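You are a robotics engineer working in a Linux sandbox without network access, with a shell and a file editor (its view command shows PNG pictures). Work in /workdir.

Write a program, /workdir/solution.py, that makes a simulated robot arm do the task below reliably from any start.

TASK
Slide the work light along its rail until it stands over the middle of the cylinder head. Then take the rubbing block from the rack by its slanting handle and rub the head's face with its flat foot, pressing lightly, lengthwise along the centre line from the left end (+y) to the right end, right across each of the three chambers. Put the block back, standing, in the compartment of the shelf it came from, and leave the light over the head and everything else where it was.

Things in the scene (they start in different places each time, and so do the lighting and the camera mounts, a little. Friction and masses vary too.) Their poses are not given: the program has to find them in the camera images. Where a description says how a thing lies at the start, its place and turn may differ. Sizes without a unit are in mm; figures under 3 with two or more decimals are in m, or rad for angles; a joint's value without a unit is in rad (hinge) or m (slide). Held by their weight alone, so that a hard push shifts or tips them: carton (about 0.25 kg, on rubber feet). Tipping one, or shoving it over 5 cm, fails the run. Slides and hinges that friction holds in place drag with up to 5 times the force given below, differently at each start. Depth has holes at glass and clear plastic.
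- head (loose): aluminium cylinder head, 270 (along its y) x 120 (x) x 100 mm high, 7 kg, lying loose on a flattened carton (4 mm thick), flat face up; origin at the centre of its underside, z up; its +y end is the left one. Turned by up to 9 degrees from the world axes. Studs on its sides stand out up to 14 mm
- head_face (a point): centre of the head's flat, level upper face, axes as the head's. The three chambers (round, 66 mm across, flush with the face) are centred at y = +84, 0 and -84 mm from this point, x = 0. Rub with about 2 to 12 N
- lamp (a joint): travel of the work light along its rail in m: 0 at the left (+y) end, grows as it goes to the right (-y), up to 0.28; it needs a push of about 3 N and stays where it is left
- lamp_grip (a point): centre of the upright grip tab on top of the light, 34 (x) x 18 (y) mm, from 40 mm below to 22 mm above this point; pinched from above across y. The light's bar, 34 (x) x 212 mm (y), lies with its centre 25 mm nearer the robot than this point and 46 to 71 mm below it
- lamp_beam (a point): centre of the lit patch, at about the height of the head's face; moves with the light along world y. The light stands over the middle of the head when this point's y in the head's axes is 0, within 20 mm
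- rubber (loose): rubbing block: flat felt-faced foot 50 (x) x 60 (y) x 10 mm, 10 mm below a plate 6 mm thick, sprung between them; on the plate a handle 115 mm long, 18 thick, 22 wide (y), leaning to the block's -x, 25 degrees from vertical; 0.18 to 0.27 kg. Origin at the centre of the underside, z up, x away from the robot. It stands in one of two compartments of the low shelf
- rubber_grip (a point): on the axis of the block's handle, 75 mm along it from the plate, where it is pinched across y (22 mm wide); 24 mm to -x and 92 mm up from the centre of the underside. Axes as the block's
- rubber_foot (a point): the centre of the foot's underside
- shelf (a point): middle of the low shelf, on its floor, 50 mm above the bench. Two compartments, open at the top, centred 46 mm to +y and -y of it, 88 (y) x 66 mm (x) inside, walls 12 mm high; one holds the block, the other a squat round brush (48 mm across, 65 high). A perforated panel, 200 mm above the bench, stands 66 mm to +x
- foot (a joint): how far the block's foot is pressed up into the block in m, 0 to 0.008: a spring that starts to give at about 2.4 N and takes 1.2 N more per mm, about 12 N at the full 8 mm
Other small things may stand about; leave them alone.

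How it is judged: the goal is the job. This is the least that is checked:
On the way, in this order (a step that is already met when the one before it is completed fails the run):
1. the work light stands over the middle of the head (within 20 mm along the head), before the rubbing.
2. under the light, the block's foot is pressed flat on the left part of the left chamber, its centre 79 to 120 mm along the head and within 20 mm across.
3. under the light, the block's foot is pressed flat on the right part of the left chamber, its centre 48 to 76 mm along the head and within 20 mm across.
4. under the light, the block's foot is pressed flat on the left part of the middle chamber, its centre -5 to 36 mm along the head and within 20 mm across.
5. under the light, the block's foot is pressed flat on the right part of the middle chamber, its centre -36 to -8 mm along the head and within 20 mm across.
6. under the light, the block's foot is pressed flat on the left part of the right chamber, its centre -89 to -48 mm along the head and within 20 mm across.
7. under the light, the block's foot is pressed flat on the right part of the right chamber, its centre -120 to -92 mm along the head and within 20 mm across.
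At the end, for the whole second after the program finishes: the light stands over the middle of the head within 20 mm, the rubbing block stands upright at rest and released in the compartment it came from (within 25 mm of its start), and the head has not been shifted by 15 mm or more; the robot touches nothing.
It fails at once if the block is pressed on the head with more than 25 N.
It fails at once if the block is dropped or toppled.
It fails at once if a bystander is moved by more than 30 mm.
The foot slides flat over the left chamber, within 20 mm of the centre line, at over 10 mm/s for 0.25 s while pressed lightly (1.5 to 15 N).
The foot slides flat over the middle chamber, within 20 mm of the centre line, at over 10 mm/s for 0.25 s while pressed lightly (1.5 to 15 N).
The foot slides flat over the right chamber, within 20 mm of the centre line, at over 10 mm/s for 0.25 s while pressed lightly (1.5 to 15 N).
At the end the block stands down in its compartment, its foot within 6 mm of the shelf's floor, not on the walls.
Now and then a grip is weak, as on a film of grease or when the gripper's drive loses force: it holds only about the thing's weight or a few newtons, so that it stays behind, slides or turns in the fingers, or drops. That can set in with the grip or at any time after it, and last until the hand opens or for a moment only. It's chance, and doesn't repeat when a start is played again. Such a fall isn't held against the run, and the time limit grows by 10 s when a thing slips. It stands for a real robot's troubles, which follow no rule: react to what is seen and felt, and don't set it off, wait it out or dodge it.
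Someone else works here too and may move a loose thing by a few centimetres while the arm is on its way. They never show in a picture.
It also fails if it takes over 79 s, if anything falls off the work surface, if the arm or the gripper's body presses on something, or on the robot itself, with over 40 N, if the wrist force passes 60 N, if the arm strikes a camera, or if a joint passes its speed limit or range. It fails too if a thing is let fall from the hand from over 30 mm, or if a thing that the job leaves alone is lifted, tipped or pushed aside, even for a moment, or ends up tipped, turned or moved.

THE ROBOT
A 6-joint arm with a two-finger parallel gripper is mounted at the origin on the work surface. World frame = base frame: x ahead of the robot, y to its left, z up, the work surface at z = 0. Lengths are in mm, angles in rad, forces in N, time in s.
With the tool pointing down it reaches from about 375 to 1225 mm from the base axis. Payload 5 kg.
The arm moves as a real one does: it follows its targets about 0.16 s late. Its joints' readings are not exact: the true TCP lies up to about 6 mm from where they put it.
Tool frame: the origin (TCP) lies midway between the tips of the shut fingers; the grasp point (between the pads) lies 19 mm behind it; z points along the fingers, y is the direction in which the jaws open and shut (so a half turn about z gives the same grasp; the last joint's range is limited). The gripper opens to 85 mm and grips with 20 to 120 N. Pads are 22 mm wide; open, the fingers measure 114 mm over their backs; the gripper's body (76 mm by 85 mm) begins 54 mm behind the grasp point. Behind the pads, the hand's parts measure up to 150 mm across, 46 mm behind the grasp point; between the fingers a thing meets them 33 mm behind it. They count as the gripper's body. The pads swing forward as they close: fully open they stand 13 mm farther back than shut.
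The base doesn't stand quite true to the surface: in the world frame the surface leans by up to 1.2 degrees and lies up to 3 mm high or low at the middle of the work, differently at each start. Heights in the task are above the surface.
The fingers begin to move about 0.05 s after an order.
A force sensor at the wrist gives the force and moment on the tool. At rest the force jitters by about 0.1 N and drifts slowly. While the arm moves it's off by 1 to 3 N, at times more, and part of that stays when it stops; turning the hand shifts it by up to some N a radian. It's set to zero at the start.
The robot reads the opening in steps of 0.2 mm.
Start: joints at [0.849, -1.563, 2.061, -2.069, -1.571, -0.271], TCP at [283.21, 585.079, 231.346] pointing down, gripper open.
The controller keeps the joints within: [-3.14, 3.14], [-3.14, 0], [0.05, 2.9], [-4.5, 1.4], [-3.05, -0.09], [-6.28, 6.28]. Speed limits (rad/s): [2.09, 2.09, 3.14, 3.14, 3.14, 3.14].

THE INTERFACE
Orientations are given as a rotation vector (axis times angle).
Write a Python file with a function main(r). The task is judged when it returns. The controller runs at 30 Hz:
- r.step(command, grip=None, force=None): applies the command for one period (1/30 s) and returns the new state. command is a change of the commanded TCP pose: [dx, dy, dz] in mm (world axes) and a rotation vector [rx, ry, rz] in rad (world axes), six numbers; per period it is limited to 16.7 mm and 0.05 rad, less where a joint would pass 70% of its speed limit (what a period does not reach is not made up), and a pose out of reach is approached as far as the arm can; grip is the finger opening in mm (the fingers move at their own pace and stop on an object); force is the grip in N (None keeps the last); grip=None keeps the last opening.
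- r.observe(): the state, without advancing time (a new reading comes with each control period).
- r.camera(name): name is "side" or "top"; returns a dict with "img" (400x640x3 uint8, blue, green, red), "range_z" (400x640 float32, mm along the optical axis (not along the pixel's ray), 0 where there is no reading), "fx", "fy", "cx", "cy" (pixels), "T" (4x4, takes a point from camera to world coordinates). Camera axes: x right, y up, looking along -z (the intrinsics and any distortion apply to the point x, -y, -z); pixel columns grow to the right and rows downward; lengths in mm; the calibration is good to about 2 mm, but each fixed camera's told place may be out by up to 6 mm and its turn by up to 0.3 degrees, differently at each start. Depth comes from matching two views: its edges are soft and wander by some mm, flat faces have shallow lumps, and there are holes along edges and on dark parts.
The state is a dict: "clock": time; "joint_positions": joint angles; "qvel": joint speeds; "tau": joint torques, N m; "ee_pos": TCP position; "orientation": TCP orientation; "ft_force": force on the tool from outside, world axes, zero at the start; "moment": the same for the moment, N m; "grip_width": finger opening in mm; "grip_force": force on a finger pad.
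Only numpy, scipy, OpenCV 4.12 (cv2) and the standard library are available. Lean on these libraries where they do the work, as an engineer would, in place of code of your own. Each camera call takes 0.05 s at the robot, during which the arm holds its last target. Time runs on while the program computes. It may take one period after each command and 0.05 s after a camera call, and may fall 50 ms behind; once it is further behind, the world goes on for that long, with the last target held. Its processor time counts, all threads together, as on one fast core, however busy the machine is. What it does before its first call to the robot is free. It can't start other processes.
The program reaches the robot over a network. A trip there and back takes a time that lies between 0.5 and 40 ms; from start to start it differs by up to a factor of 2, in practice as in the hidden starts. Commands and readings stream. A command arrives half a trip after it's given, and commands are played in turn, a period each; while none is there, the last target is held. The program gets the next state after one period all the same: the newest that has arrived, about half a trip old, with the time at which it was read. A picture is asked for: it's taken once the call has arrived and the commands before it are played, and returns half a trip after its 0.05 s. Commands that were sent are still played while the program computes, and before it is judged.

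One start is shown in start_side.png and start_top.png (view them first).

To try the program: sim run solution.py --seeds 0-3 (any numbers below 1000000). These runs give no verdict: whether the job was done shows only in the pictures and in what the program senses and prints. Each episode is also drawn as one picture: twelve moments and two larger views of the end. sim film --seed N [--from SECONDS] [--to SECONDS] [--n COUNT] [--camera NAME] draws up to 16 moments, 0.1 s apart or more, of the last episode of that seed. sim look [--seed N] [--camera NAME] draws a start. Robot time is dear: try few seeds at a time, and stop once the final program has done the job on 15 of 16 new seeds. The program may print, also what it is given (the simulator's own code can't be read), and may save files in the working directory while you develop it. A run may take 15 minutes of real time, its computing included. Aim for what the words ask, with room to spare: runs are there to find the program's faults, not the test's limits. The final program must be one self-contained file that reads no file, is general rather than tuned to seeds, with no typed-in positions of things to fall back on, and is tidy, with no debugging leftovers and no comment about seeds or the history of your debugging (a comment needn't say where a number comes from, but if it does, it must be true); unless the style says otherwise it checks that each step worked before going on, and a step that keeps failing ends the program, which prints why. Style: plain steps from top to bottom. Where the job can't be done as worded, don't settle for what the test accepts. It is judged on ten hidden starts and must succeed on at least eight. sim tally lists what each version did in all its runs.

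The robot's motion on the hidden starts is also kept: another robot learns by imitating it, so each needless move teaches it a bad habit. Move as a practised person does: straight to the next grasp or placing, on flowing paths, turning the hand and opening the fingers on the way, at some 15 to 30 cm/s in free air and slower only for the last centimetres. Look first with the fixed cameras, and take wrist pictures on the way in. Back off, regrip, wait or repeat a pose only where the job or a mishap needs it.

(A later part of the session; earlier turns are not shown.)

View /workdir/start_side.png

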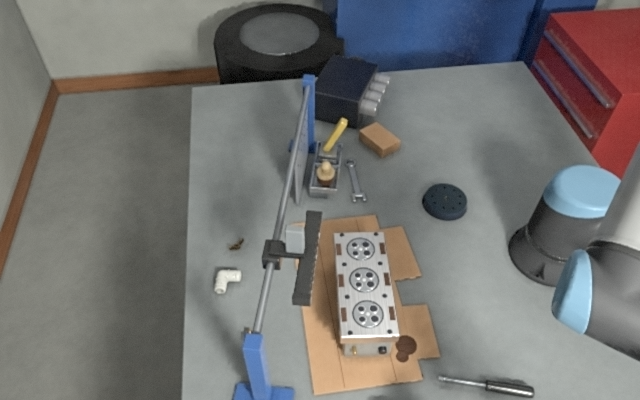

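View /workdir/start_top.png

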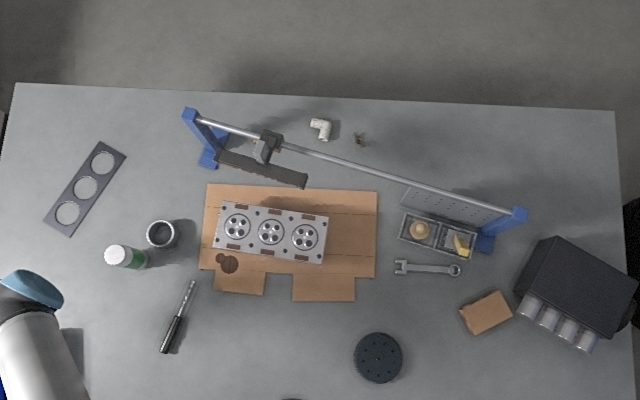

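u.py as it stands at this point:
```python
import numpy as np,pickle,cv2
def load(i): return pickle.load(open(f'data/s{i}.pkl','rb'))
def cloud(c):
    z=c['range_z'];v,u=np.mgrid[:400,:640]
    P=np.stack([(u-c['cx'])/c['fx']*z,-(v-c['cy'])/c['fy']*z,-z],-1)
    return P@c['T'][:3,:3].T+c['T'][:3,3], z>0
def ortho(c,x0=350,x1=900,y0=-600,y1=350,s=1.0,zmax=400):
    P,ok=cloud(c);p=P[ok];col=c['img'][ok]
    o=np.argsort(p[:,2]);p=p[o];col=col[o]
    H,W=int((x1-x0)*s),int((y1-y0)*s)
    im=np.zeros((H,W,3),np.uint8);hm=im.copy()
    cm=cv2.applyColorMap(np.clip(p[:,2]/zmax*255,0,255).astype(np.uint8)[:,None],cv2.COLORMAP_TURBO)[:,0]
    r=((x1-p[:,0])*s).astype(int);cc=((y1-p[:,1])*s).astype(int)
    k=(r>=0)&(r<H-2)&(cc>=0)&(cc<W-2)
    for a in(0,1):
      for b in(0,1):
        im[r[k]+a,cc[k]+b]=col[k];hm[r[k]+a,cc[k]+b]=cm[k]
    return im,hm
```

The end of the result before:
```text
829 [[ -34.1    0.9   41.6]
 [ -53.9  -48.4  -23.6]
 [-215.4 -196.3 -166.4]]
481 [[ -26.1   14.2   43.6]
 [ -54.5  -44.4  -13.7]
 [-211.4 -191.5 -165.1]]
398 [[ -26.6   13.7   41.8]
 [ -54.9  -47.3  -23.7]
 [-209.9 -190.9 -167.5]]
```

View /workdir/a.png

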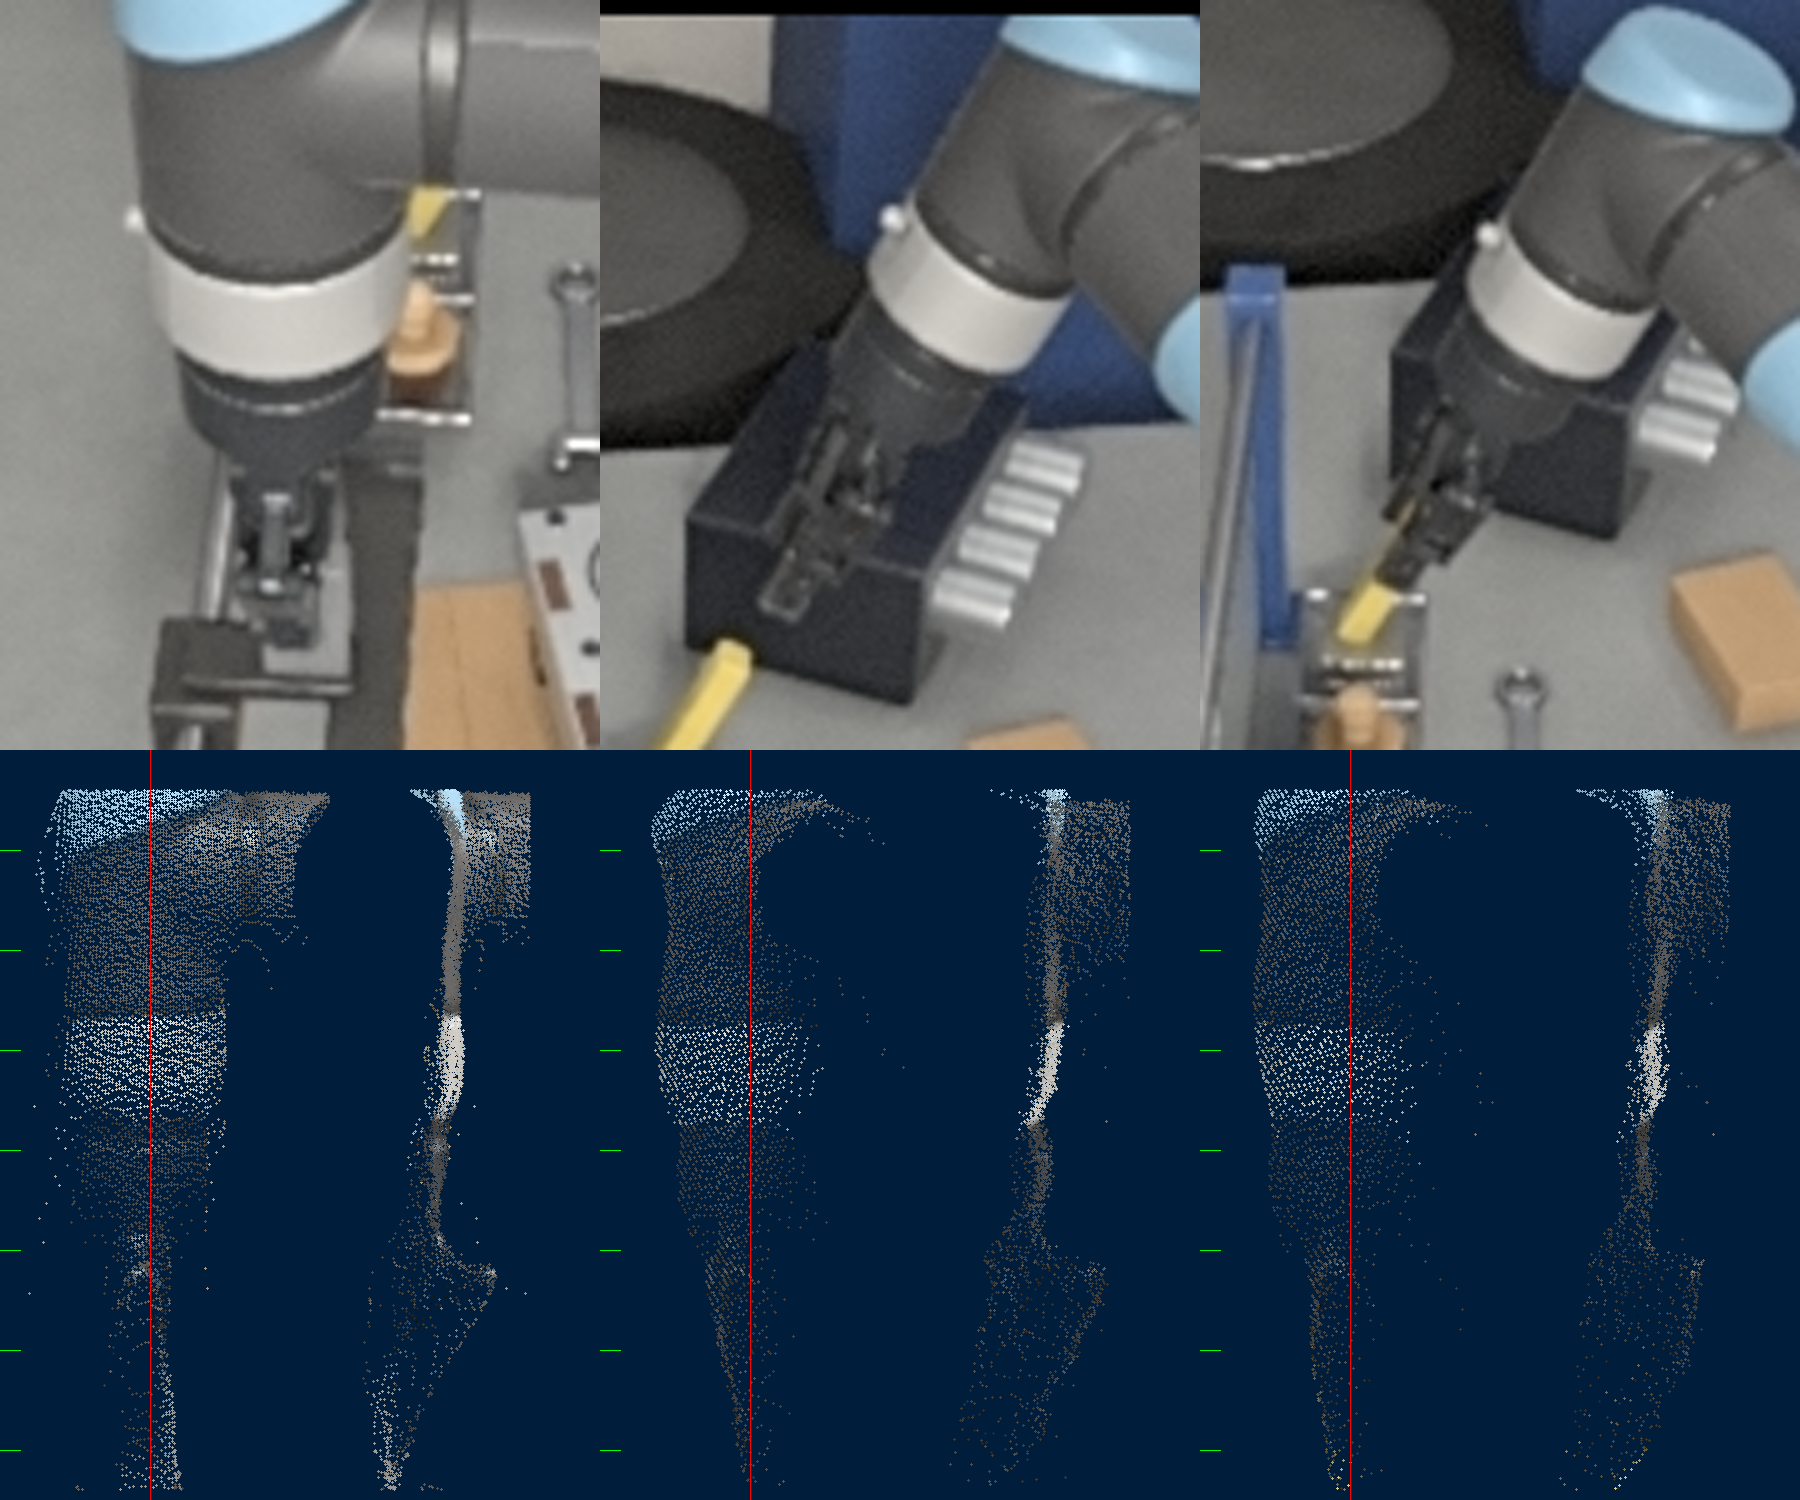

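```bash
cd /workdir; cat > p1.py <<'E'
"""Slide the work light over the cylinder head, rub the head's face, put the block back.

Lengths are in mm. Poses are 4x4 matrices in the bench frame: the world frame
levelled so that the bench top is z = 0.
"""
import cv2
import numpy as np
from scipy import ndimage
from scipy.optimize import least_squares
from scipy.spatial.transform import Rotation
from scipy.special import expit

cv2.setNumThreads(1)


def pose(xyz=(0, 0, 0), rotvec=(0, 0, 0)):
    T = np.eye(4)
    T[:3, :3] = cv2.Rodrigues(np.array(rotvec, float))[0]
    T[:3, 3] = xyz
    return T


def standing(x, y, z, yaw):
    return pose((x, y, z), (0, 0, yaw))


def raised(T, dz):
    return pose((0, 0, dz)) @ T


def yaw_of(T):
    return np.arctan2(-T[0, 1], T[1, 1])


def rotvec_of(T):
    return Rotation.from_matrix(T[:3, :3]).as_rotvec()


def local(T, points):
    """Points expressed in the axes of pose T."""
    return (points - T[:3, 3]) @ T[:3, :3]


inv = np.linalg.inv
DT = 1 / 30
DOWN = pose(rotvec=(np.pi, 0, 0))       # tool pointing down, jaws along y

# The things. Heights are above the bench.
FACE_SIZE, FACE_Z = (120, 270), 104
BAR_SIZE, BAR_Z = (34, 212), 250        # top of the light's bar
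RAIL_Z = 235
TAB = pose((25, 0, 46))                 # grip tab, from the top of the bar
SHELF_Z = 50
LEAN = np.radians(25)
HANDLE_BASE = pose((7.7, 0, 24), (0, -LEAN, 0))     # z runs up the handle
HANDLE = HANDLE_BASE @ pose((0, 0, 57.5))
HANDLE_HALF = np.array([9, 11, 57.5])

# The hand.
PAD_BACK = 19                           # from the TCP back to the grasp point
RING_RADIUS, RING_BACK = 45, 212        # bright wrist ring; TCP back to its upper edge


class Failed(Exception):
    """The job cannot go on."""


# ---------------------------------------------------------------- seeing

class Picture:
    """One camera picture, with a bench-frame ray and point for each pixel."""

    def __init__(self, shot, rays, eye):
        self.img, self.depth = shot["img"], shot["range_z"]
        self.rays, self.eye = rays, eye
        self.z = np.where(self.depth > 0, eye[2] + self.depth * rays[..., 2], np.nan)

    def points(self, where):
        return self.eye + self.rays[where] * self.depth[where][..., None]

    def on_level(self, where, z):
        """Where the pixels' rays cross the level z."""
        rays = self.rays[where]
        return self.eye + rays * ((z - self.eye[2]) / rays[..., 2:])

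    def blobs(self, mask, least):
        """Pixel indices of each connected patch of at least `least` pixels."""
        _, labels, stats, _ = cv2.connectedComponentsWithStats(mask.astype(np.uint8))
        for i, (u, v, w, h, area) in enumerate(stats):
            if i and area >= least:
                rows, cols = np.nonzero(labels[v:v + h, u:u + w] == i)
                yield rows + v, cols + u


class Camera:
    def __init__(self, r, name):
        self.r, self.name = r, name
        self.shot = shot = r.camera(name)
        v, u = np.indices(shot["range_z"].shape, np.float32)
        self.own_rays = np.dstack([(u - shot["cx"]) / shot["fx"], (shot["cy"] - v) / shot["fy"],
                                   -np.ones_like(u)]).astype(np.float32)
        self.place(shot["T"])

    def place(self, T):
        self.T = T
        self.rays = cv2.transform(self.own_rays, T[:3, :3])

    def last(self):
        return Picture(self.shot, self.rays, self.T[:3, 3])

    def look(self):
        self.shot = self.r.camera(self.name)
        return self.last()

    def pixels(self, points):
        q, s = local(self.T, points), self.shot
        return s["cx"] - s["fx"] * q[..., 0] / q[..., 2], s["cy"] + s["fy"] * q[..., 1] / q[..., 2]

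    def window(self, T, half):
        """The picture region that covers a box of half sizes `half` at pose T."""
        corners = (np.indices((2, 2, 2)).reshape(3, -1).T * 2 - 1) * half
        u, v = self.pixels(corners @ T[:3, :3].T + T[:3, 3])
        return np.s_[max(int(v.min()), 0):max(int(v.max()), 1), max(int(u.min()), 0):max(int(u.max()), 1)]


def bench_plane(camera):
    """The bench top as this camera sees it: z = a x + b y + c."""
    p = camera.last().points(np.s_[::6, ::6]).reshape(-1, 3)
    p = p[np.abs(p[:, 2]) < 40]
    A = np.c_[p[:, :2], np.ones(len(p))]
    keep = np.ones(len(p), bool)
    for tolerance in (20, 10, 6, 4, 3, 3):
        plane = np.linalg.lstsq(A[keep], p[keep, 2], rcond=None)[0]
        keep = np.abs(A @ plane - p[:, 2]) < tolerance
    return plane


def fit_slab(camera, guess, size, turn=True, reach=50):
    """Pose of a level rectangle near `guess`, or None. Pixels hidden by higher things are ignored."""
    picture, z, half = camera.last(), guess[2, 3], np.array(size) / 2
    window = camera.window(guess, (*(half + reach), 0))
    height = picture.z[window] - z
    known = height < 9
    xy, on = picture.on_level(window, z)[known][:, :2], height[known] > -9

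    def inside(x, xy):
        c, s = np.cos(x[2]), np.sin(x[2])
        q = np.abs((xy - x[:2]) @ np.array([[c, -s], [s, c]])) - half
        return -np.maximum(q[:, 0], q[:, 1])

    x = np.array([guess[0, 3], guess[1, 3], yaw_of(guess)])
    free = 3 if turn else 2
    for softness, band, stride in ((10, reach, 11), (2.5, 12, 2)):
        near = np.flatnonzero(np.abs(inside(x, xy)) < band)[::stride]
        if on[near].sum() < 15:
            return None
        edge, label = xy[near], on[near]
        x[:free] = least_squares(lambda p: expit(inside(np.r_[p, x[free:]], edge) / softness) - label,
                                 x[:free], x_scale=(1, 1, 0.01)[:free], ftol=1e-3, max_nfev=12).x
    covered = on[inside(x, xy) > 4]
    return standing(x[0], x[1], z, x[2]) if covered.size > 100 and covered.mean() > 0.9 else None


def find_face(camera):
    """The head's face: the patch at its height that has its size."""
    picture = camera.last()
    for blob in picture.blobs(np.abs(picture.z - FACE_Z) < 9, 1500):
        centre, sides, angle = cv2.minAreaRect(picture.on_level(blob, FACE_Z)[:, :2].astype(np.float32))
        if np.allclose(sorted(sides), FACE_SIZE, atol=25):
            yaw = np.radians((angle + 45) % 90 - 45)
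            face = fit_slab(camera, standing(*centre, FACE_Z, yaw), FACE_SIZE)
            if face is not None:
                return face
    raise Failed("the cylinder head is not in view")


def find_bar(camera):
    """The light's bar, turned as the rail is. The grip tab is the small peak that marks it."""
    picture, tab_z = camera.last(), BAR_Z + TAB[2, 3]
    rail_level = picture.on_level(np.abs(picture.z - RAIL_Z) < 8, RAIL_Z)[:, :2]
    for blob in picture.blobs(picture.z > tab_z, 20):
        if len(blob[0]) > 500 or not 10 < picture.z[blob].max() - tab_z < 35:
            continue
        tab = np.median(picture.points(blob), axis=0)
        dx, dy = (rail_level - tab[:2]).T
        rail = rail_level[(np.abs(dx - 45) < 15 + 0.25 * np.abs(dy)) & (np.abs(dy) > 125)]
        if len(rail) < 100:
            continue
        for _ in range(3):
            ux, uy, x0, y0 = cv2.fitLine(rail.astype(np.float32), cv2.DIST_L1, 0, 0.01, 0.001).ravel()
            rail = rail[np.abs((rail - (x0, y0)) @ (uy, -ux)) < 12]
        guess = standing(*tab[:2], tab_z, np.arctan(-ux / uy)) @ inv(TAB)
        bar = fit_slab(camera, guess, BAR_SIZE, turn=False, reach=25)
        if bar is not None:
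            return bar
    raise Failed("the work light is not in view")


def calibrate(top, side):
    """Level both cameras on the bench and make them agree on the head's face.

    Returns the bench frame's pose in the world.
    """
    pivot = top.last().on_level((200, 320), 0)

    def frame(plane):
        a, b, c = plane
        return pose(pivot + (0, 0, a * pivot[0] + b * pivot[1] + c), (b, -a, 0)) @ pose(-pivot)

    planes = [bench_plane(camera) for camera in (top, side)]
    for camera, plane in zip((top, side), planes):
        camera.place(inv(frame(plane)) @ camera.T)

    face = find_face(top)

    def face_image(camera, margin):
        x, y = np.mgrid[-52 - margin:53 + margin, -127 - margin:128 + margin]
        u, v = camera.pixels(np.dstack([x, y, 0 * x]) @ face[:3, :3].T + face[:3, 3])
        grey = cv2.cvtColor(camera.shot["img"], cv2.COLOR_BGR2GRAY)
        return cv2.remap(grey, u.astype(np.float32), v.astype(np.float32), cv2.INTER_LINEAR)

    match = cv2.matchTemplate(face_image(side, 24), face_image(top, 0), cv2.TM_CCOEFF_NORMED)
    dy, dx = np.array(cv2.minMaxLoc(match)[3]) - 24
    gap = face[:3, :3] @ (dx, dy, 0)
    top.place(pose(gap / 2) @ top.T)
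    side.place(pose(-gap / 2) @ side.T)
    return frame(np.mean(planes, axis=0))


def see_wrist(camera, tool):
    """How far the hand is seen to lie from `tool`, its pose by the joints; None if unclear."""
    picture = camera.last()
    window = camera.window(tool @ pose((0, 0, -RING_BACK)), (60, 60, 55))
    q = local(tool, picture.points(window)).reshape(-1, 3)
    grey = picture.img[window].mean(axis=2).ravel()
    facing = local(tool, picture.eye)[:2]
    facing /= np.linalg.norm(facing)
    centre = np.zeros(2)
    for tolerance in (18, 6):
        out = q[:, :2] - centre
        radius = np.linalg.norm(out, axis=1)
        skin = ((np.abs(radius - RING_RADIUS) < tolerance) & (out @ facing > 0.55 * radius)
                & (np.abs(q[:, 2] + RING_BACK - 5) < 28))
        if skin.sum() < 80:
            return None
        centre = least_squares(lambda c: np.linalg.norm(q[skin, :2] - c, axis=1) - RING_RADIUS,
                               centre, loss="soft_l1", ftol=1e-4).x
    dark, bright = np.percentile(grey[skin], (15, 85))
    edge = np.quantile(q[skin, 2], np.mean(grey[skin] < (dark + bright) / 2))
    error = tool[:3, :3] @ (*centre, edge + RING_BACK)
    return error if bright - dark > 25 and np.linalg.norm(error) < 20 else None


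def find_handle(camera, bar):
    """A first guess at the block, and its handle's hue and saturation.

    The handle's top is the one coloured thing of its height in front of the rail.
    """
    picture = camera.last()
    hsv = cv2.cvtColor(picture.img, cv2.COLOR_BGR2HSV)
    tip = HANDLE @ pose((0, 0, HANDLE_HALF[2]))
    tip_z = SHELF_Z + tip[2, 3]
    for blob in picture.blobs((np.abs(picture.z - tip_z + 10) < 22) & (hsv[..., 1] > 60), 15):
        p = np.median(picture.points(blob), axis=0)
        colour = np.median(hsv[blob], axis=0)[:2]
        if -70 < local(bar, p)[0] < 15 and 10 < colour[0] < 45:
            return standing(*p[:2], SHELF_Z, yaw_of(bar)) @ pose((-tip[0, 3] - 5, 0, 0)), colour
    raise Failed("the rubbing block is not in view")


def handle_share(img, colour):
    """How much of each pixel has the handle's colour, 0 to 1."""
    hsv = cv2.cvtColor(img, cv2.COLOR_BGR2HSV).astype(np.float32)
    return (np.clip((hsv[..., 1] / colour[1] - 0.3) / 0.5, 0, 1)
            * np.clip(4.5 - np.abs(hsv[..., 0] - colour[0]), 0, 1) * (hsv[..., 2] > 55))


def cross_box(T, half, eyes, rays):
    """Depths at which rays enter and leave a box; they miss it if they leave before they enter."""
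    start, per = T[:3, :3].T @ (eyes - T[:3, 3:]), 1 / (T[:3, :3].T @ rays + 1e-9)
    middle, spread = -start * per, np.abs(per) * np.reshape(half, (3, 1))
    return (middle - spread).max(axis=0), (middle + spread).min(axis=0)


def fit_block(cameras, colour, guess, free, tool=None, reach=25):
    """Fit the handle's outline to the pictures; None if too little of it shows or it fits badly.

    `free` lists which of the block's own axes (x, y, z, then turns about them) may change.
    `tool` is the hand's pose if its fingers are round the handle.
    """
    parts = []
    for camera in cameras:
        picture = camera.last()
        window = camera.window(guess @ HANDLE, HANDLE_HALF + reach)
        rays = picture.rays[window].reshape(-1, 3)
        parts.append(np.c_[np.broadcast_to(picture.eye, rays.shape), rays, picture.depth[window].ravel(),
                           handle_share(picture.img[window], colour).ravel()])
    table = np.vstack(parts).T
    eyes, rays, depth, share = table[:3], table[3:6], table[6], table[7]
    enter, leave = cross_box(guess @ HANDLE, HANDLE_HALF + reach, eyes, rays)
    covered = (depth > 0) & (depth < enter + 5)
    covered = covered | (depth == 0)
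    if tool is not None:
        near, far = cross_box(tool @ pose((0, 0, -60)), (17, 28, 64), eyes, rays)
        covered |= far > near
    use = (leave > enter) & (~covered | (share > 0.5))
    eyes, rays, share = eyes[:, use], rays[:, use], share[use]
    if share.sum() < 25:
        return None

    def block(p):
        x = np.zeros(6)
        x[list(free)] = p
        return guess @ HANDLE @ pose(HANDLE[:3, :3].T @ x[:3], HANDLE[:3, :3].T @ x[3:] / 60) @ inv(HANDLE)

    def outline(p, softness):
        enter, leave = cross_box(block(p) @ HANDLE, HANDLE_HALF, eyes, rays)
        return expit((leave - enter) / softness)

    p = np.zeros(len(free))
    for softness in (10, 2):
        p = least_squares(lambda p: np.r_[outline(p, softness) - share, 0.03 * p], p,
                          x_scale=10, ftol=3e-3, max_nfev=10).x
    model = outline(p, 1)
    overlap = np.minimum(model, share).sum() / np.maximum(model, share).sum()
    DBG.append((overlap, share.sum(), len(share)))
    return block(p) if overlap > 0.55 else None
DBG=[]
E
cat > t1.py <<'E'
from p1 import *
import pickle,time
np.set_printoptions(precision=1,suppress=True,linewidth=200)
class R:
    def __init__(s,d): s.d=d;s.k=0
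    def camera(s,n): return s.d[n][s.k]
f=lambda T:None if T is None else np.r_[T[:3,3],np.degrees(rotvec_of(T))]
for i in range(8):
    r=R(pickle.load(open(f'data/s{i}.pkl','rb')));t=time.process_time()
    top,side=Camera(r,'top'),Camera(r,'side');W=calibrate(top,side);t1=time.process_time()
    face=find_face(top);bar=find_bar(top);g,col=find_handle(top,bar);t2=time.process_time()
    b=fit_block([top,side],col,g,(0,1,5));t3=time.process_time()
    print(i,'t',np.array([t1-t,t2-t1,t3-t2])*1e3,'face',f(face),'side',f(inv(face)@fit_slab(side,pose((25,-30,0))@face,FACE_SIZE)),'bar',f(bar))
    print('   block',f(b),'rel bar',f(inv(bar)@b),'guess',f(inv(b)@g),np.round(DBG[-1],2))
    print('   top only',f(inv(b)@fit_block([top],col,g,(0,1,5))),'side',f(inv(b)@fit_block([side],col,g,(0,1,5))),'6d',f(inv(b)@fit_block([top,side],col,g,range(6))))
E
OMP_NUM_THREADS=1 OPENBLAS_NUM_THREADS=1 python3 t1.py
```

```text
Traceback (most recent call last):
  File "/workdir/t1.py", line 11, in <module>
    face=find_face(top);bar=find_bar(top);g,col=find_handle(top,bar);t2=time.process_time()
                            ~~~~~~~~^^^^^
  File "/workdir/p1.py", line 196, in find_bar
    raise Failed("the work light is not in view")
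p1.Failed: the work light is not in view
```

```bash
cd /workdir; cat > t0.py <<'E'
from p1 import *
import pickle
class R:
    def __init__(s,d): s.d=d;s.k=0
    def camera(s,n): return s.d[n][s.k]
r=R(pickle.load(open(f'data/s0.pkl','rb')));top,side=Camera(r,'top'),Camera(r,'side');W=calibrate(top,side)
p=top.last()
for b in p.blobs(p.z>296,20): print(len(b[0]),p.z[b].max(),np.median(p.points(b),0))
import p1
o=p1.fit_slab
def fs(c,g,*a,**k):
    print(g); return o(c,g,*a,**k)
p1.fit_slab=fs
find_bar(top)
E
python3 t0.py
```

```text
111 319.6669614561938 [635.73766993  99.31394257 310.77804544]
6199 632.7620542296313 [275.79273127 342.64881196 580.16995218]
[[ 9.97176791e-01  7.50895950e-02  0.00000000e+00  6.10808250e+02]
 [-7.50895950e-02  9.97176791e-01  0.00000000e+00  1.01191182e+02]
 [ 0.00000000e+00  0.00000000e+00  1.00000000e+00  2.50000000e+02]
 [ 0.00000000e+00  0.00000000e+00  0.00000000e+00  1.00000000e+00]]
Traceback (most recent call last):
  File "/workdir/t0.py", line 14, in <module>
    find_bar(top)
    ~~~~~~~~^^^^^
  File "/workdir/p1.py", line 196, in find_bar
    raise Failed("the work light is not in view")
p1.Failed: the work light is not in view
```

```bash
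cd /workdir; sed -i 's/^    covered = on\[inside(x, xy) > 4\]/&; DBG.append((x,covered.size,covered.mean()))/' p1.py; sed -i 's/^find_bar(top)/try: find_bar(top)\nexcept Failed: print(DBG)\nw=top.window(pose((610,101,250)),(40,20,0));np.set_printoptions(linewidth=200,precision=0);print(p.z[w][:,:6].T)/' t0.py; python3 t0.py
```

```text
111 319.6669614561938 [635.73766993  99.31394257 310.77804544]
6199 632.7620542296313 [275.79273127 342.64881196 580.16995218]
[[ 9.97176791e-01  7.50895950e-02  0.00000000e+00  6.10808250e+02]
 [-7.50895950e-02  9.97176791e-01  0.00000000e+00  1.01191182e+02]
 [ 0.00000000e+00  0.00000000e+00  1.00000000e+00  2.50000000e+02]
 [ 0.00000000e+00  0.00000000e+00  0.00000000e+00  1.00000000e+00]]
[(array([ 4.93217453e+02,  2.12507532e+00, -1.53179198e-01]), 4937, np.float64(0.9746809803524408)), (array([ 6.12523172e+02,  1.03723087e+02, -7.51603395e-02]), 1009, np.float64(0.8711595639246779))]
[[263.  nan  nan  nan  nan  nan  nan  nan  nan  nan  nan  nan 235. 244. 248. 250. 245. 251. 247. 247. 244. 250. 244. 241. 223. 173.  nan  38.   7.  -4.  -4.  -1.   1.   1.  -2.]
 [301. 300. 294. 279.  nan  nan  nan  nan  nan  nan  nan 212. 231. 246. 247. 248. 250. 249. 251. 249. 250. 254. 247. 242. 224. 174. 108.  44.   9.   1.   1.  -2.  -1.   2.  -2.]
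 [312. 312. 313. 303. 284. 250.  nan  nan  nan  nan  nan 215. 235. 245. 247. 249. 248. 249. 247. 249. 247. 250. 248.  nan 222. 176. 105.  nan  11.   1.   4.   5.  -3.  -6.   2.]
 [316. 316. 311. 313. 304. 281. 243.  nan  nan  nan  nan 226. 241. 248. 248. 252. 247. 248. 247. 247. 250. 250. 247. 243. 226. 180. 115.  51.  14.   3.   5.   2.  -1.   1.  -2.]
 [316. 316. 318. 309. 310. 296. 281. 248.  nan  nan 233. 242. 249. 249. 249. 248. 250. 247. 246. 247. 246. 251. 247. 242. 229. 191. 125.  62.  18.   2.   7.  -5.  -4.  -1.   3.]
 [316. 317. 316. 313. 314. 302. 292. 281. 263. 256. 257. 255. 255. 252. 250. 253. 250. 249. 246. 248. 247. 251. 246. 243. 233. 204. 144.  nan  32.  nan   2.  -3.  -3.   4.   3.]]
```

```bash
cd /workdir; sed -i 's/^    covered = on\[inside(x, xy) > 4\].*/    covered = on[inside(x, xy) > 6]/; s/covered.mean() > 0.9/covered.mean() > 0.85/; s/height\[known\] > -9/height[known] > -12/' p1.py; OMP_NUM_THREADS=1 OPENBLAS_NUM_THREADS=1 python3 t1.py
```

```text
0 t [25.  24.8  9.5] face [489.8   2.8 104.    0.    0.   -8.7] side [0.7 3.9 0.  0.  0.  1. ] bar [611.3  97.9 250.    0.    0.   -4.3]
   block [ 590.8 -274.    50.     0.    -0.     1. ] rel bar [   7.5 -372.5 -200.     0.    -0.     5.3] guess [ 0.1 -0.9  0.  -0.   0.  -5.3] [   0.8  614.7 3597. ]
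   top only [-2.7 -2.   0.  -0.   0.  -3.4] side [ 2.7  5.1  0.  -0.  -0.   4.8] 6d [-0.  -5.8 -5.8 -4.1  0.9  6.7]
1 t [21.6 25.6  9.7] face [422.2  -4.5 104.    0.    0.   -8.4] side [-2.4  5.2  0.   0.   0.   0.4] bar [607.7 180.9 250.    0.    0.   -0.4]
   block [ 611.6 -231.7   50.     0.    -0.     5.2] rel bar [   6.9 -412.5 -200.     0.    -0.     5.6] guess [ 4.4  2.7  0.   0.   0.  -5.6] [   0.8  658.4 3506. ]
   top only [-1.  -1.4  0.   0.  -0.  -2.8] side [ 0.4  1.4  0.   0.  -0.   5.3] 6d [-0.6 -4.  -0.2 -4.4  0.7  7.9]
2 t [20.5 24.8  9.6] face [476.8 -20.1 104.    0.    0.    4.3] side [ 0.2  6.4  0.   0.   0.  -0.6] bar [631.8  57.5 250.    0.    0.   -9. ]
   block [ 566.1 -392.    50.    -0.     0.     2. ] rel bar [   5.1 -454.3 -200.    -0.     0.    11. ] guess [  2.5  -3.7   0.    0.   -0.  -11. ] [   0.8  658.  3295. ]
   top only [-1.7 -3.1  0.   0.   0.  -6.3] side [ 1.4  3.4  0.   0.  -0.   5.9] 6d [ 0.8 -6.9 -1.5 -6.9 -0.1 12.8]
3 t [17.3 23.9  7.4] face [445.1  39.6 104.    0.    0.    0.5] side [ 2.5  3.7  0.   0.   0.  -1. ] bar [615.9 161.9 250.    0.    0.    0. ]
   block [ 618.7 -311.    50.     0.    -0.     2.8] rel bar [   2.4 -472.9 -200.     0.    -0.     2.8] guess [ 6.4  3.4  0.   0.   0.  -2.8] [   0.8  603.3 3498. ]
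   top only [-0.2 -2.1  0.  -0.  -0.  -3. ] side [ 2.5  9.   0.  -0.  -0.   7.8] 6d [ 0.9 -4.5 -8.8 -3.2  0.7  7.3]
4 t [16.4 23.7 10.5] face [506.   59.5 104.    0.    0.   -4.1] side [ 1.7  3.7  0.   0.   0.  -0.1] bar [621.7 141.3 250.    0.    0.   -6.4]
   block [ 574.7 -351.5   50.     0.    -0.    -2.8] rel bar [   8.6 -494.9 -200.     0.    -0.     3.7] guess [-1.3  2.8  0.  -0.   0.  -3.7] [   0.8  585.5 3337. ]
   top only [-4.5 -2.5  0.  -0.   0.  -5.3] side [2.3 3.8 0.  0.  0.  8. ] 6d [ 0.3 -5.1 -2.1 -5.4  0.7  9.1]
5 t [17.2 24.8  9.8] face [484.7  19.8 104.    0.    0.   -7.4] side [1.1 4.8 0.  0.  0.  0.4] bar [627.8 181.3 250.    0.    0.   -0.2]
   block [ 630.8 -307.5   50.     0.    -0.     4.2] rel bar [   5.  -488.8 -200.     0.    -0.     4.4] guess [ 3.4  2.8  0.   0.   0.  -4.4] [   0.8  637.6 3448. ]
   top only [-2.  -2.1  0.   0.  -0.  -5.5] side [ 1.1  2.8  0.   0.  -0.   6. ] 6d [ 0.2 -6.2 -1.6 -6.9  0.6 13.4]
6 t [19.  24.5 10.3] face [482.6  13.5 104.    0.    0.   -1.9] side [-0.3  5.   0.   0.   0.  -0.7] bar [634.2  55.9 250.    0.    0.   -6.9]
   block [ 579.1 -405.2   50.     0.     0.    -5.2] rel bar [   1.  -464.5 -200.    -0.     0.     1.8] guess [ 7.1  3.9  0.  -0.  -0.  -1.8] [   0.8  575.9 3372. ]
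   top only [ 0.6 -2.2  0.   0.  -0.  -5. ] side [ 0.2  6.   0.   0.  -0.  13.3] 6d [-1.3 -5.  -4.1 -4.   1.6  6.7]
7 t [17.8 25.7 10. ] face [528.3   3.7 104.    0.    0.   -4.7] side [ 0.6  5.6  0.   0.   0.  -0.3] bar [625.  158.7 250.    0.    0.    0.7]
   block [ 635.2 -329.5   50.    -0.     0.     3.8] rel bar [   3.9 -488.3 -200.    -0.     0.     3.1] guess [ 2.6  1.5  0.   0.  -0.  -3.1] [   0.9  586.7 3510. ]
   top only [-0.1 -0.3  0.   0.  -0.  -0.2] side [ 1.4  2.8  0.   0.  -0.  -0.6] 6d [ 1.  -1.5 -3.9 -0.5 -0.   1.3]
```

```bash
cd /workdir; cat > t2.py <<'E'
from p1 import *
import pickle
class R:
    def __init__(s,d): s.d=d;s.k=0
    def camera(s,n): return s.d[n][s.k]
rows=[]
for i in (0,2,5,6):
    r=R(pickle.load(open(f'data/s{i}.pkl','rb')))
    top,side=Camera(r,'top'),Camera(r,'side');W=calibrate(top,side)
    bar=find_bar(top);g,col=find_handle(top,bar);b=fit_block([top],col,g,(0,1))
    row=[]
    for c in(top,side):
        T=b@HANDLE;cor=(np.indices((2,2,2)).reshape(3,-1).T*2-1)*HANDLE_HALF@T[:3,:3].T+T[:3,3]
        u,v=c.pixels(cor);u0,v0=int(u.mean())-22,int(v.mean())-22
        im=c.shot['img'][v0:v0+45,u0:u0+45]
        for x in(im,np.dstack([handle_share(im,col)*255]*3).astype('u1')):
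            x=cv2.resize(x,None,fx=9,fy=9,interpolation=0)
            cv2.polylines(x,[cv2.convexHull((np.c_[u-u0+.5,v-v0+.5]*9).astype('i'))],True,(0,0,255));row.append(x)
    rows.append(np.hstack(row))
cv2.imwrite('a.png',np.vstack(rows))
E
python3 t2.py
```

View /workdir/a.png

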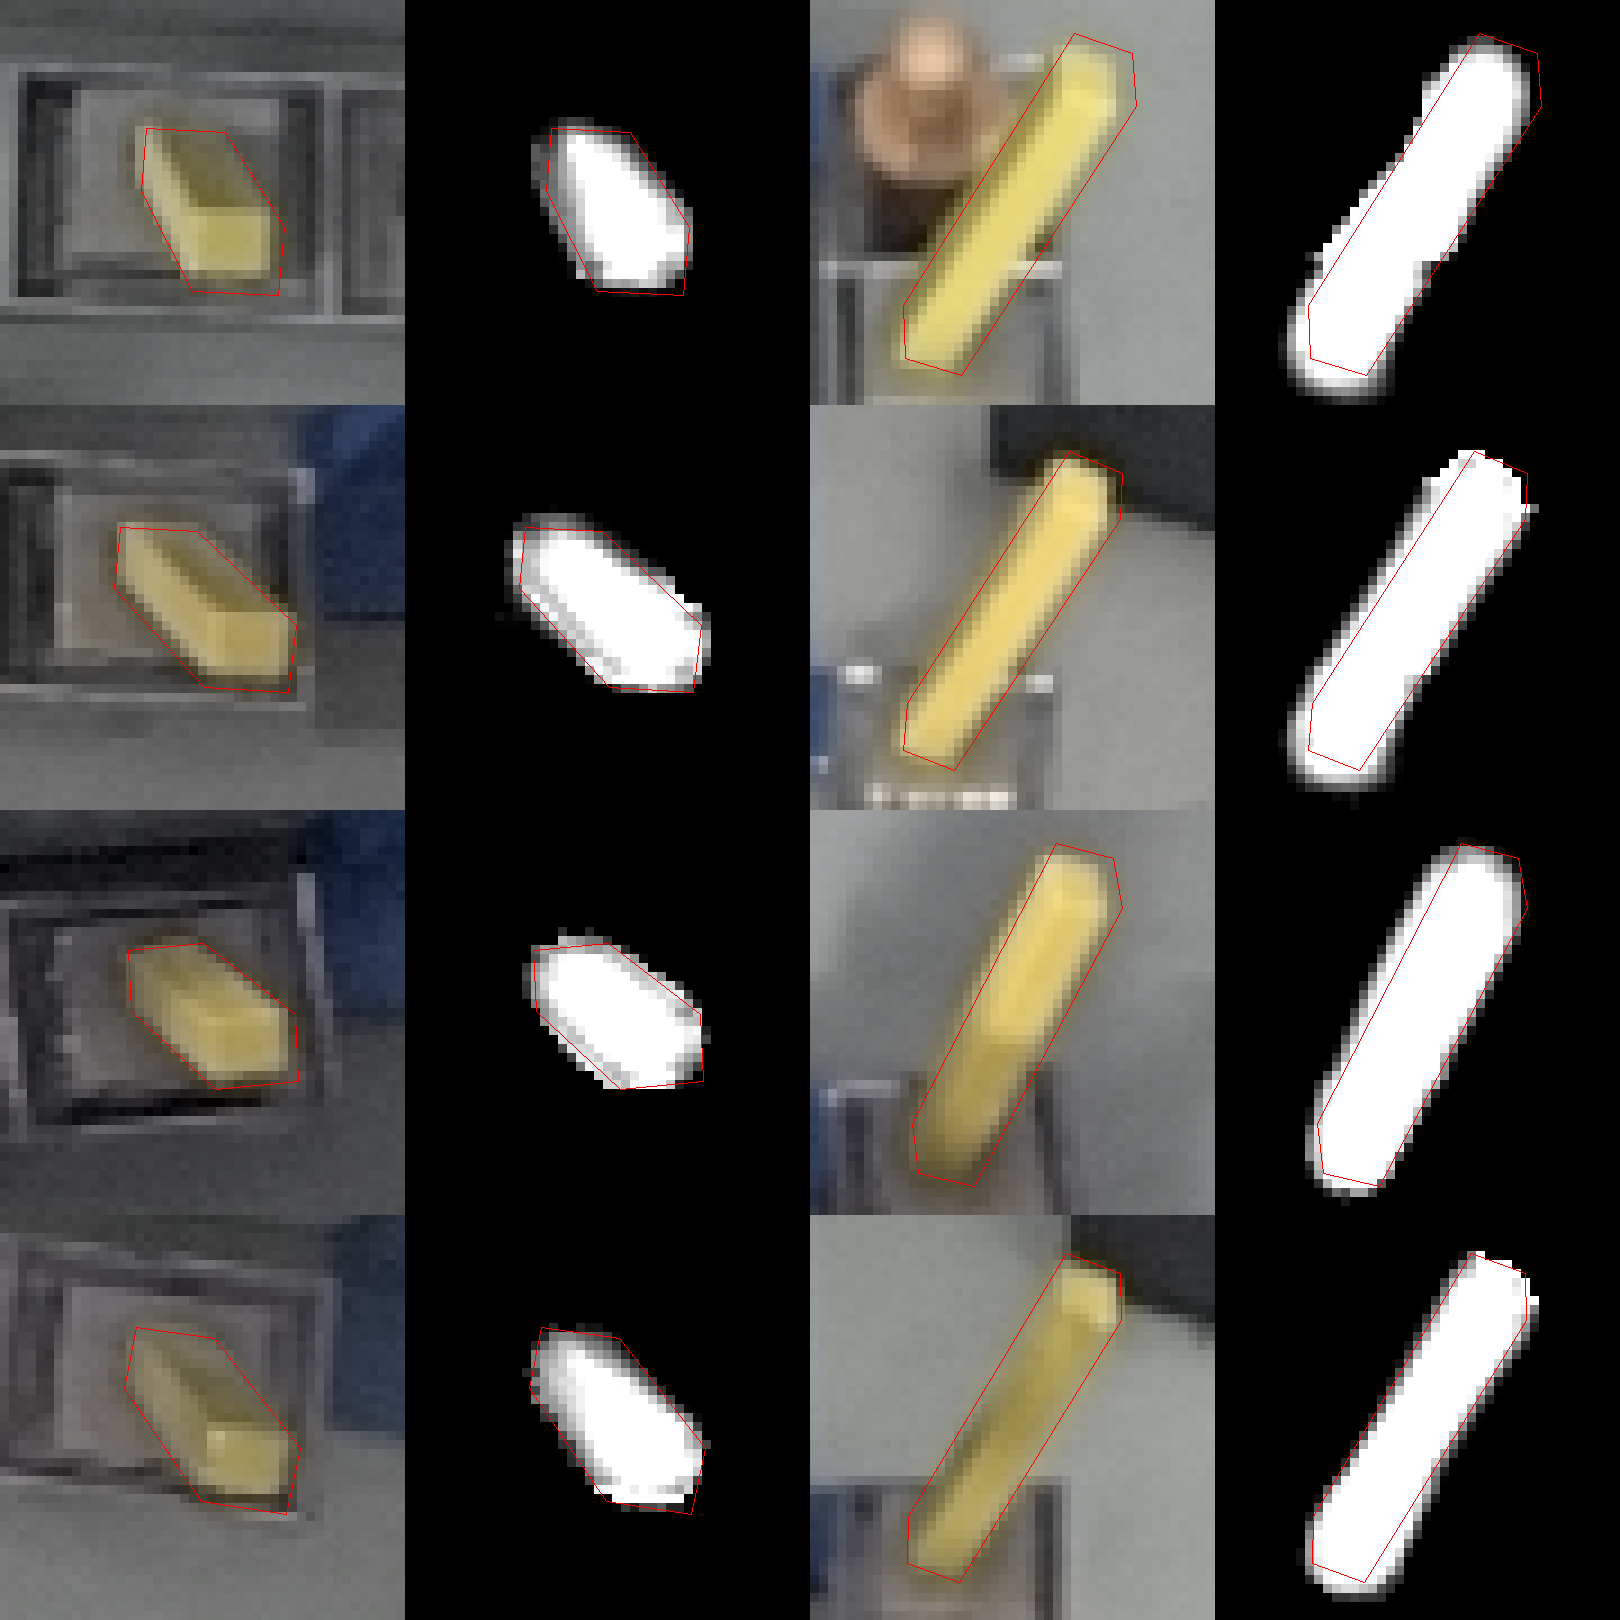

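```bash
cd /workdir; python3 - <<'E'
s=open('p1.py').read()
a=s.index("def handle_share")
s=s[:a]+'''def handle_share(img, colour):
    """How much of each pixel the handle fills, 0 to 1, judged by its colour."""
    hue, saturation, value = cv2.split(cv2.cvtColor(img, cv2.COLOR_BGR2HSV).astype(np.float32))
    chroma = saturation * value / 255 * (np.abs(hue - colour[0]) < 4.5)
    nearby = cv2.dilate(chroma * (saturation > 0.65 * colour[1]), np.ones((7, 7)))
    return np.clip((chroma / np.maximum(nearby, 1) - 0.25) / 0.5, 0, 1) * (nearby > 28)


def fit_block(cameras, colour, guess, free, tool=None, reach=25):
    """Fit the handle's outline to the pictures; None if too little of it shows or it fits badly.

    `free` lists which of the block's own axes (x, y, z, then turns about them) may change.
    `tool` is the hand's pose if its fingers are round the handle.
    """
    views = []
    for camera in cameras:
        picture = camera.last()
        window = camera.window(guess @ HANDLE, HANDLE_HALF + reach)
        depth = picture.depth[window]
        if depth.size == 0:
            continue
        share = handle_share(picture.img[window], colour).ravel()
        uv = np.indices(depth.shape)[::-1].reshape(2, -1).T + (window[1].start, window[0].start)
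        nearest = -local(camera.T, corners(guess @ HANDLE, HANDLE_HALF))[:, 2].max()
        hidden = ndimage.binary_dilation((depth > 0) & (depth < nearest - reach), iterations=3).ravel()
        if tool is not None:
            hidden |= camera.inside(tool @ pose((0, 0, -60)), FINGERS_HALF, uv) > -1
        use = ~hidden & (camera.inside(guess @ HANDLE, HANDLE_HALF + reach, uv) > 0)
        views.append((camera, uv[use], share[use]))
    share = np.concatenate([view[2] for view in views] or [[]])
    if share.sum() < 30:
        return None

    def block(p):
        x = np.zeros(6)
        x[list(free)] = p
        middle = pose(HANDLE[:3, 3])
        return guess @ middle @ pose(x[:3], x[3:] / 60) @ inv(middle)

    def outline(p, softness):
        handle = block(p) @ HANDLE
        return expit(np.concatenate([camera.inside(handle, HANDLE_HALF, uv) for camera, uv, _ in views]) / softness)

    p = np.zeros(len(free))
    for softness in (2.5, 0.6):
        p = least_squares(lambda p: np.r_[outline(p, softness) - share, 0.03 * p], p,
                          x_scale=10, ftol=3e-3, max_nfev=10).x
    model = outline(p, 0.4)
    overlap = np.minimum(model, share).sum() / np.maximum(model, share).sum()
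    DBG.append((overlap, share.sum(), len(share)))
    return block(p) if overlap > 0.55 else None
DBG=[]
'''
s=s.replace('''        corners = (np.indices((2, 2, 2)).reshape(3, -1).T * 2 - 1) * half
        u, v = self.pixels(corners @ T[:3, :3].T + T[:3, 3])
''','''        u, v = self.pixels(corners(T, half))
''')
s=s.replace('''max(int(u.max()), 1)]
''','''max(int(u.max()), 1)]

    def inside(self, T, half, uv):
        """How many pixels each of `uv` lies inside the outline of such a box."""
        points = np.column_stack(self.pixels(corners(T, half)))
        hull = points[cv2.convexHull(points.astype(np.float32), returnPoints=False).ravel()]
        edges = np.roll(hull, -1, axis=0) - hull
        inward = edges[:, ::-1] * (-1, 1) / np.linalg.norm(edges, axis=1, keepdims=True)
        return (inward @ uv.T - (inward * hull).sum(axis=1, keepdims=True)).min(axis=0)
''')
s=s.replace('''inv = np''','''def corners(T, half):
    """The corners of a box of half sizes `half` at pose T."""
    return ((np.indices((2, 2, 2)).reshape(3, -1).T * 2 - 1) * half) @ T[:3, :3].T + T[:3, 3]


inv = np''')
s=s.replace("RING_RADIUS, RING_BACK =","FINGERS_HALF = np.array([14, 24, 63])   # a box round the closed fingers\nRING_RADIUS, RING_BACK =")
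open('p1.py','w').write(s)
E
OMP_NUM_THREADS=1 OPENBLAS_NUM_THREADS=1 python3 t1.py | cut -c1-200
```

```text
0 t [27.4 26.8 12.4] face [489.8   2.8 104.    0.    0.   -8.7] side [0.7 3.9 0.  0.  0.  1. ] bar [611.3  97.9 250.    0.    0.   -4.3]
   block [ 592.  -275.5   50.     0.     0.    -8. ] rel bar [   8.8 -373.8 -200.     0.     0.    -3.7] guess [-1.2  0.4  0.   0.   0.   3.7] [   0.8  519.7 3810. ]
   top only [-1.2  0.1  0.   0.   0.   1.4] side [ 0.7  0.6  0.   0.   0.  -2.4] 6d [-2.2  1.1 -2.6  2.5  1.9 -5.5]
1 t [23.8 27.1 13.1] face [422.2  -4.5 104.    0.    0.   -8.4] side [-2.4  5.2  0.   0.   0.   0.4] bar [607.7 180.9 250.    0.    0.   -0.4]
   block [ 612.8 -234.6   50.     0.     0.    -4.8] rel bar [   8.1 -415.4 -200.     0.     0.    -4.4] guess [2.4 6.2 0.  0.  0.  4.4] [   0.8  513.5 3708. ]
   top only [-1.5 -0.3  0.   0.   0.  -1.4] side [ 0.2 -0.2  0.   0.   0.   1.8] 6d [-4.3 -2.4 -0.1 -1.9  2.9  0.9]
2 t [22.3 26.2 12.7] face [476.8 -20.1 104.    0.    0.    4.3] side [ 0.2  6.4  0.   0.   0.  -0.6] bar [631.8  57.5 250.    0.    0.   -9. ]
   block [ 566.3 -396.2   50.     0.     0.   -11.7] rel bar [   6.  -458.4 -200.     0.     0.    -2.8] guess [2.2 1.1 0.  0.  0.  2.8] [   0.8  506.4 3525. ]
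   top only [-0.3 -0.7  0.   0.   0.   0. ] side [ 0.6  2.5  0.   0.   0.  -0.6] 6d [-1.2  0.9 -3.8  2.8  1.5 -5.2]
3 t [18.7 25.5 11.9] face [445.1  39.6 104.    0.    0.    0.5] side [ 2.5  3.7  0.   0.   0.  -1. ] bar [615.9 161.9 250.    0.    0.    0. ]
   block [ 619.3 -311.5   50.     0.     0.    -6. ] rel bar [   3.  -473.3 -200.     0.     0.    -6. ] guess [5.1 4.7 0.  0.  0.  6. ] [   0.8  526.  3723. ]
   top only [ 0.9 -0.1  0.   0.   0.   3.1] side [ 0.5  2.6  0.   0.   0.  -4.7] 6d [-0.6  1.5 -6.7  4.4  1.6 -7.2]
4 t [18.2 25.1 12.7] face [506.   59.5 104.    0.    0.   -4.1] side [ 1.7  3.7  0.   0.   0.  -0.1] bar [621.7 141.3 250.    0.    0.   -6.4]
   block [ 574.7 -353.8   50.     0.     0.   -12.8] rel bar [   8.9 -497.3 -200.     0.     0.    -6.4] guess [-2.3  4.8  0.   0.   0.   6.4] [   0.8  472.4 3619. ]
   top only [-3.4  0.1  0.   0.   0.   2.2] side [ 1.3 -0.7  0.   0.   0.  -3.4] 6d [-2.4  3.1 -0.   3.6  1.7 -6.8]
5 t [19.1 26.4 12.7] face [484.7  19.8 104.    0.    0.   -7.4] side [1.1 4.8 0.  0.  0.  0.4] bar [627.8 181.3 250.    0.    0.   -0.2]
   block [ 631.3 -310.6   50.     0.     0.    -7.9] rel bar [   5.6 -491.9 -200.     0.     0.    -7.7] guess [1.8 6.4 0.  0.  0.  7.7] [   0.8  488.5 3646. ]
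   top only [-1.1  0.1  0.   0.   0.   1. ] side [ 0.6  0.6  0.   0.   0.  -0.5] 6d [-2.5  0.2 -1.8  0.9  2.  -2. ]
6 t [20.3 26.  14. ] face [482.6  13.5 104.    0.    0.   -1.9] side [-0.3  5.   0.   0.   0.  -0.7] bar [634.2  55.9 250.    0.    0.   -6.9]
   block [ 579.8 -405.8   50.     0.     0.   -12.3] rel bar [   1.7 -464.9 -200.     0.     0.    -5.4] guess [5.8 5.2 0.  0.  0.  5.4] [   0.8  492.3 3647. ]
   top only [1.5 0.4 0.  0.  0.  1.4] side [-0.4  1.2  0.   0.   0.  -2. ] 6d [-2.   1.  -3.9  2.8  2.1 -5.5]
7 t [18.7 27.7 14.5] face [528.3   3.7 104.    0.    0.   -4.7] side [ 0.6  5.6  0.   0.   0.  -0.3] bar [625.  158.7 250.    0.    0.    0.7]
   block [ 635.6 -331.4   50.     0.     0.    -5.3] rel bar [   4.2 -490.2 -200.     0.     0.    -6.1] guess [1.8 3.8 0.  0.  0.  6.1] [   0.8  481.8 3732. ]
   top only [0.2 0.3 0.  0.  0.  3.6] side [ 0.3  0.6  0.   0.   0.  -6.1] 6d [-1.4  2.8 -4.6  5.1  1.9 -8.7]
```

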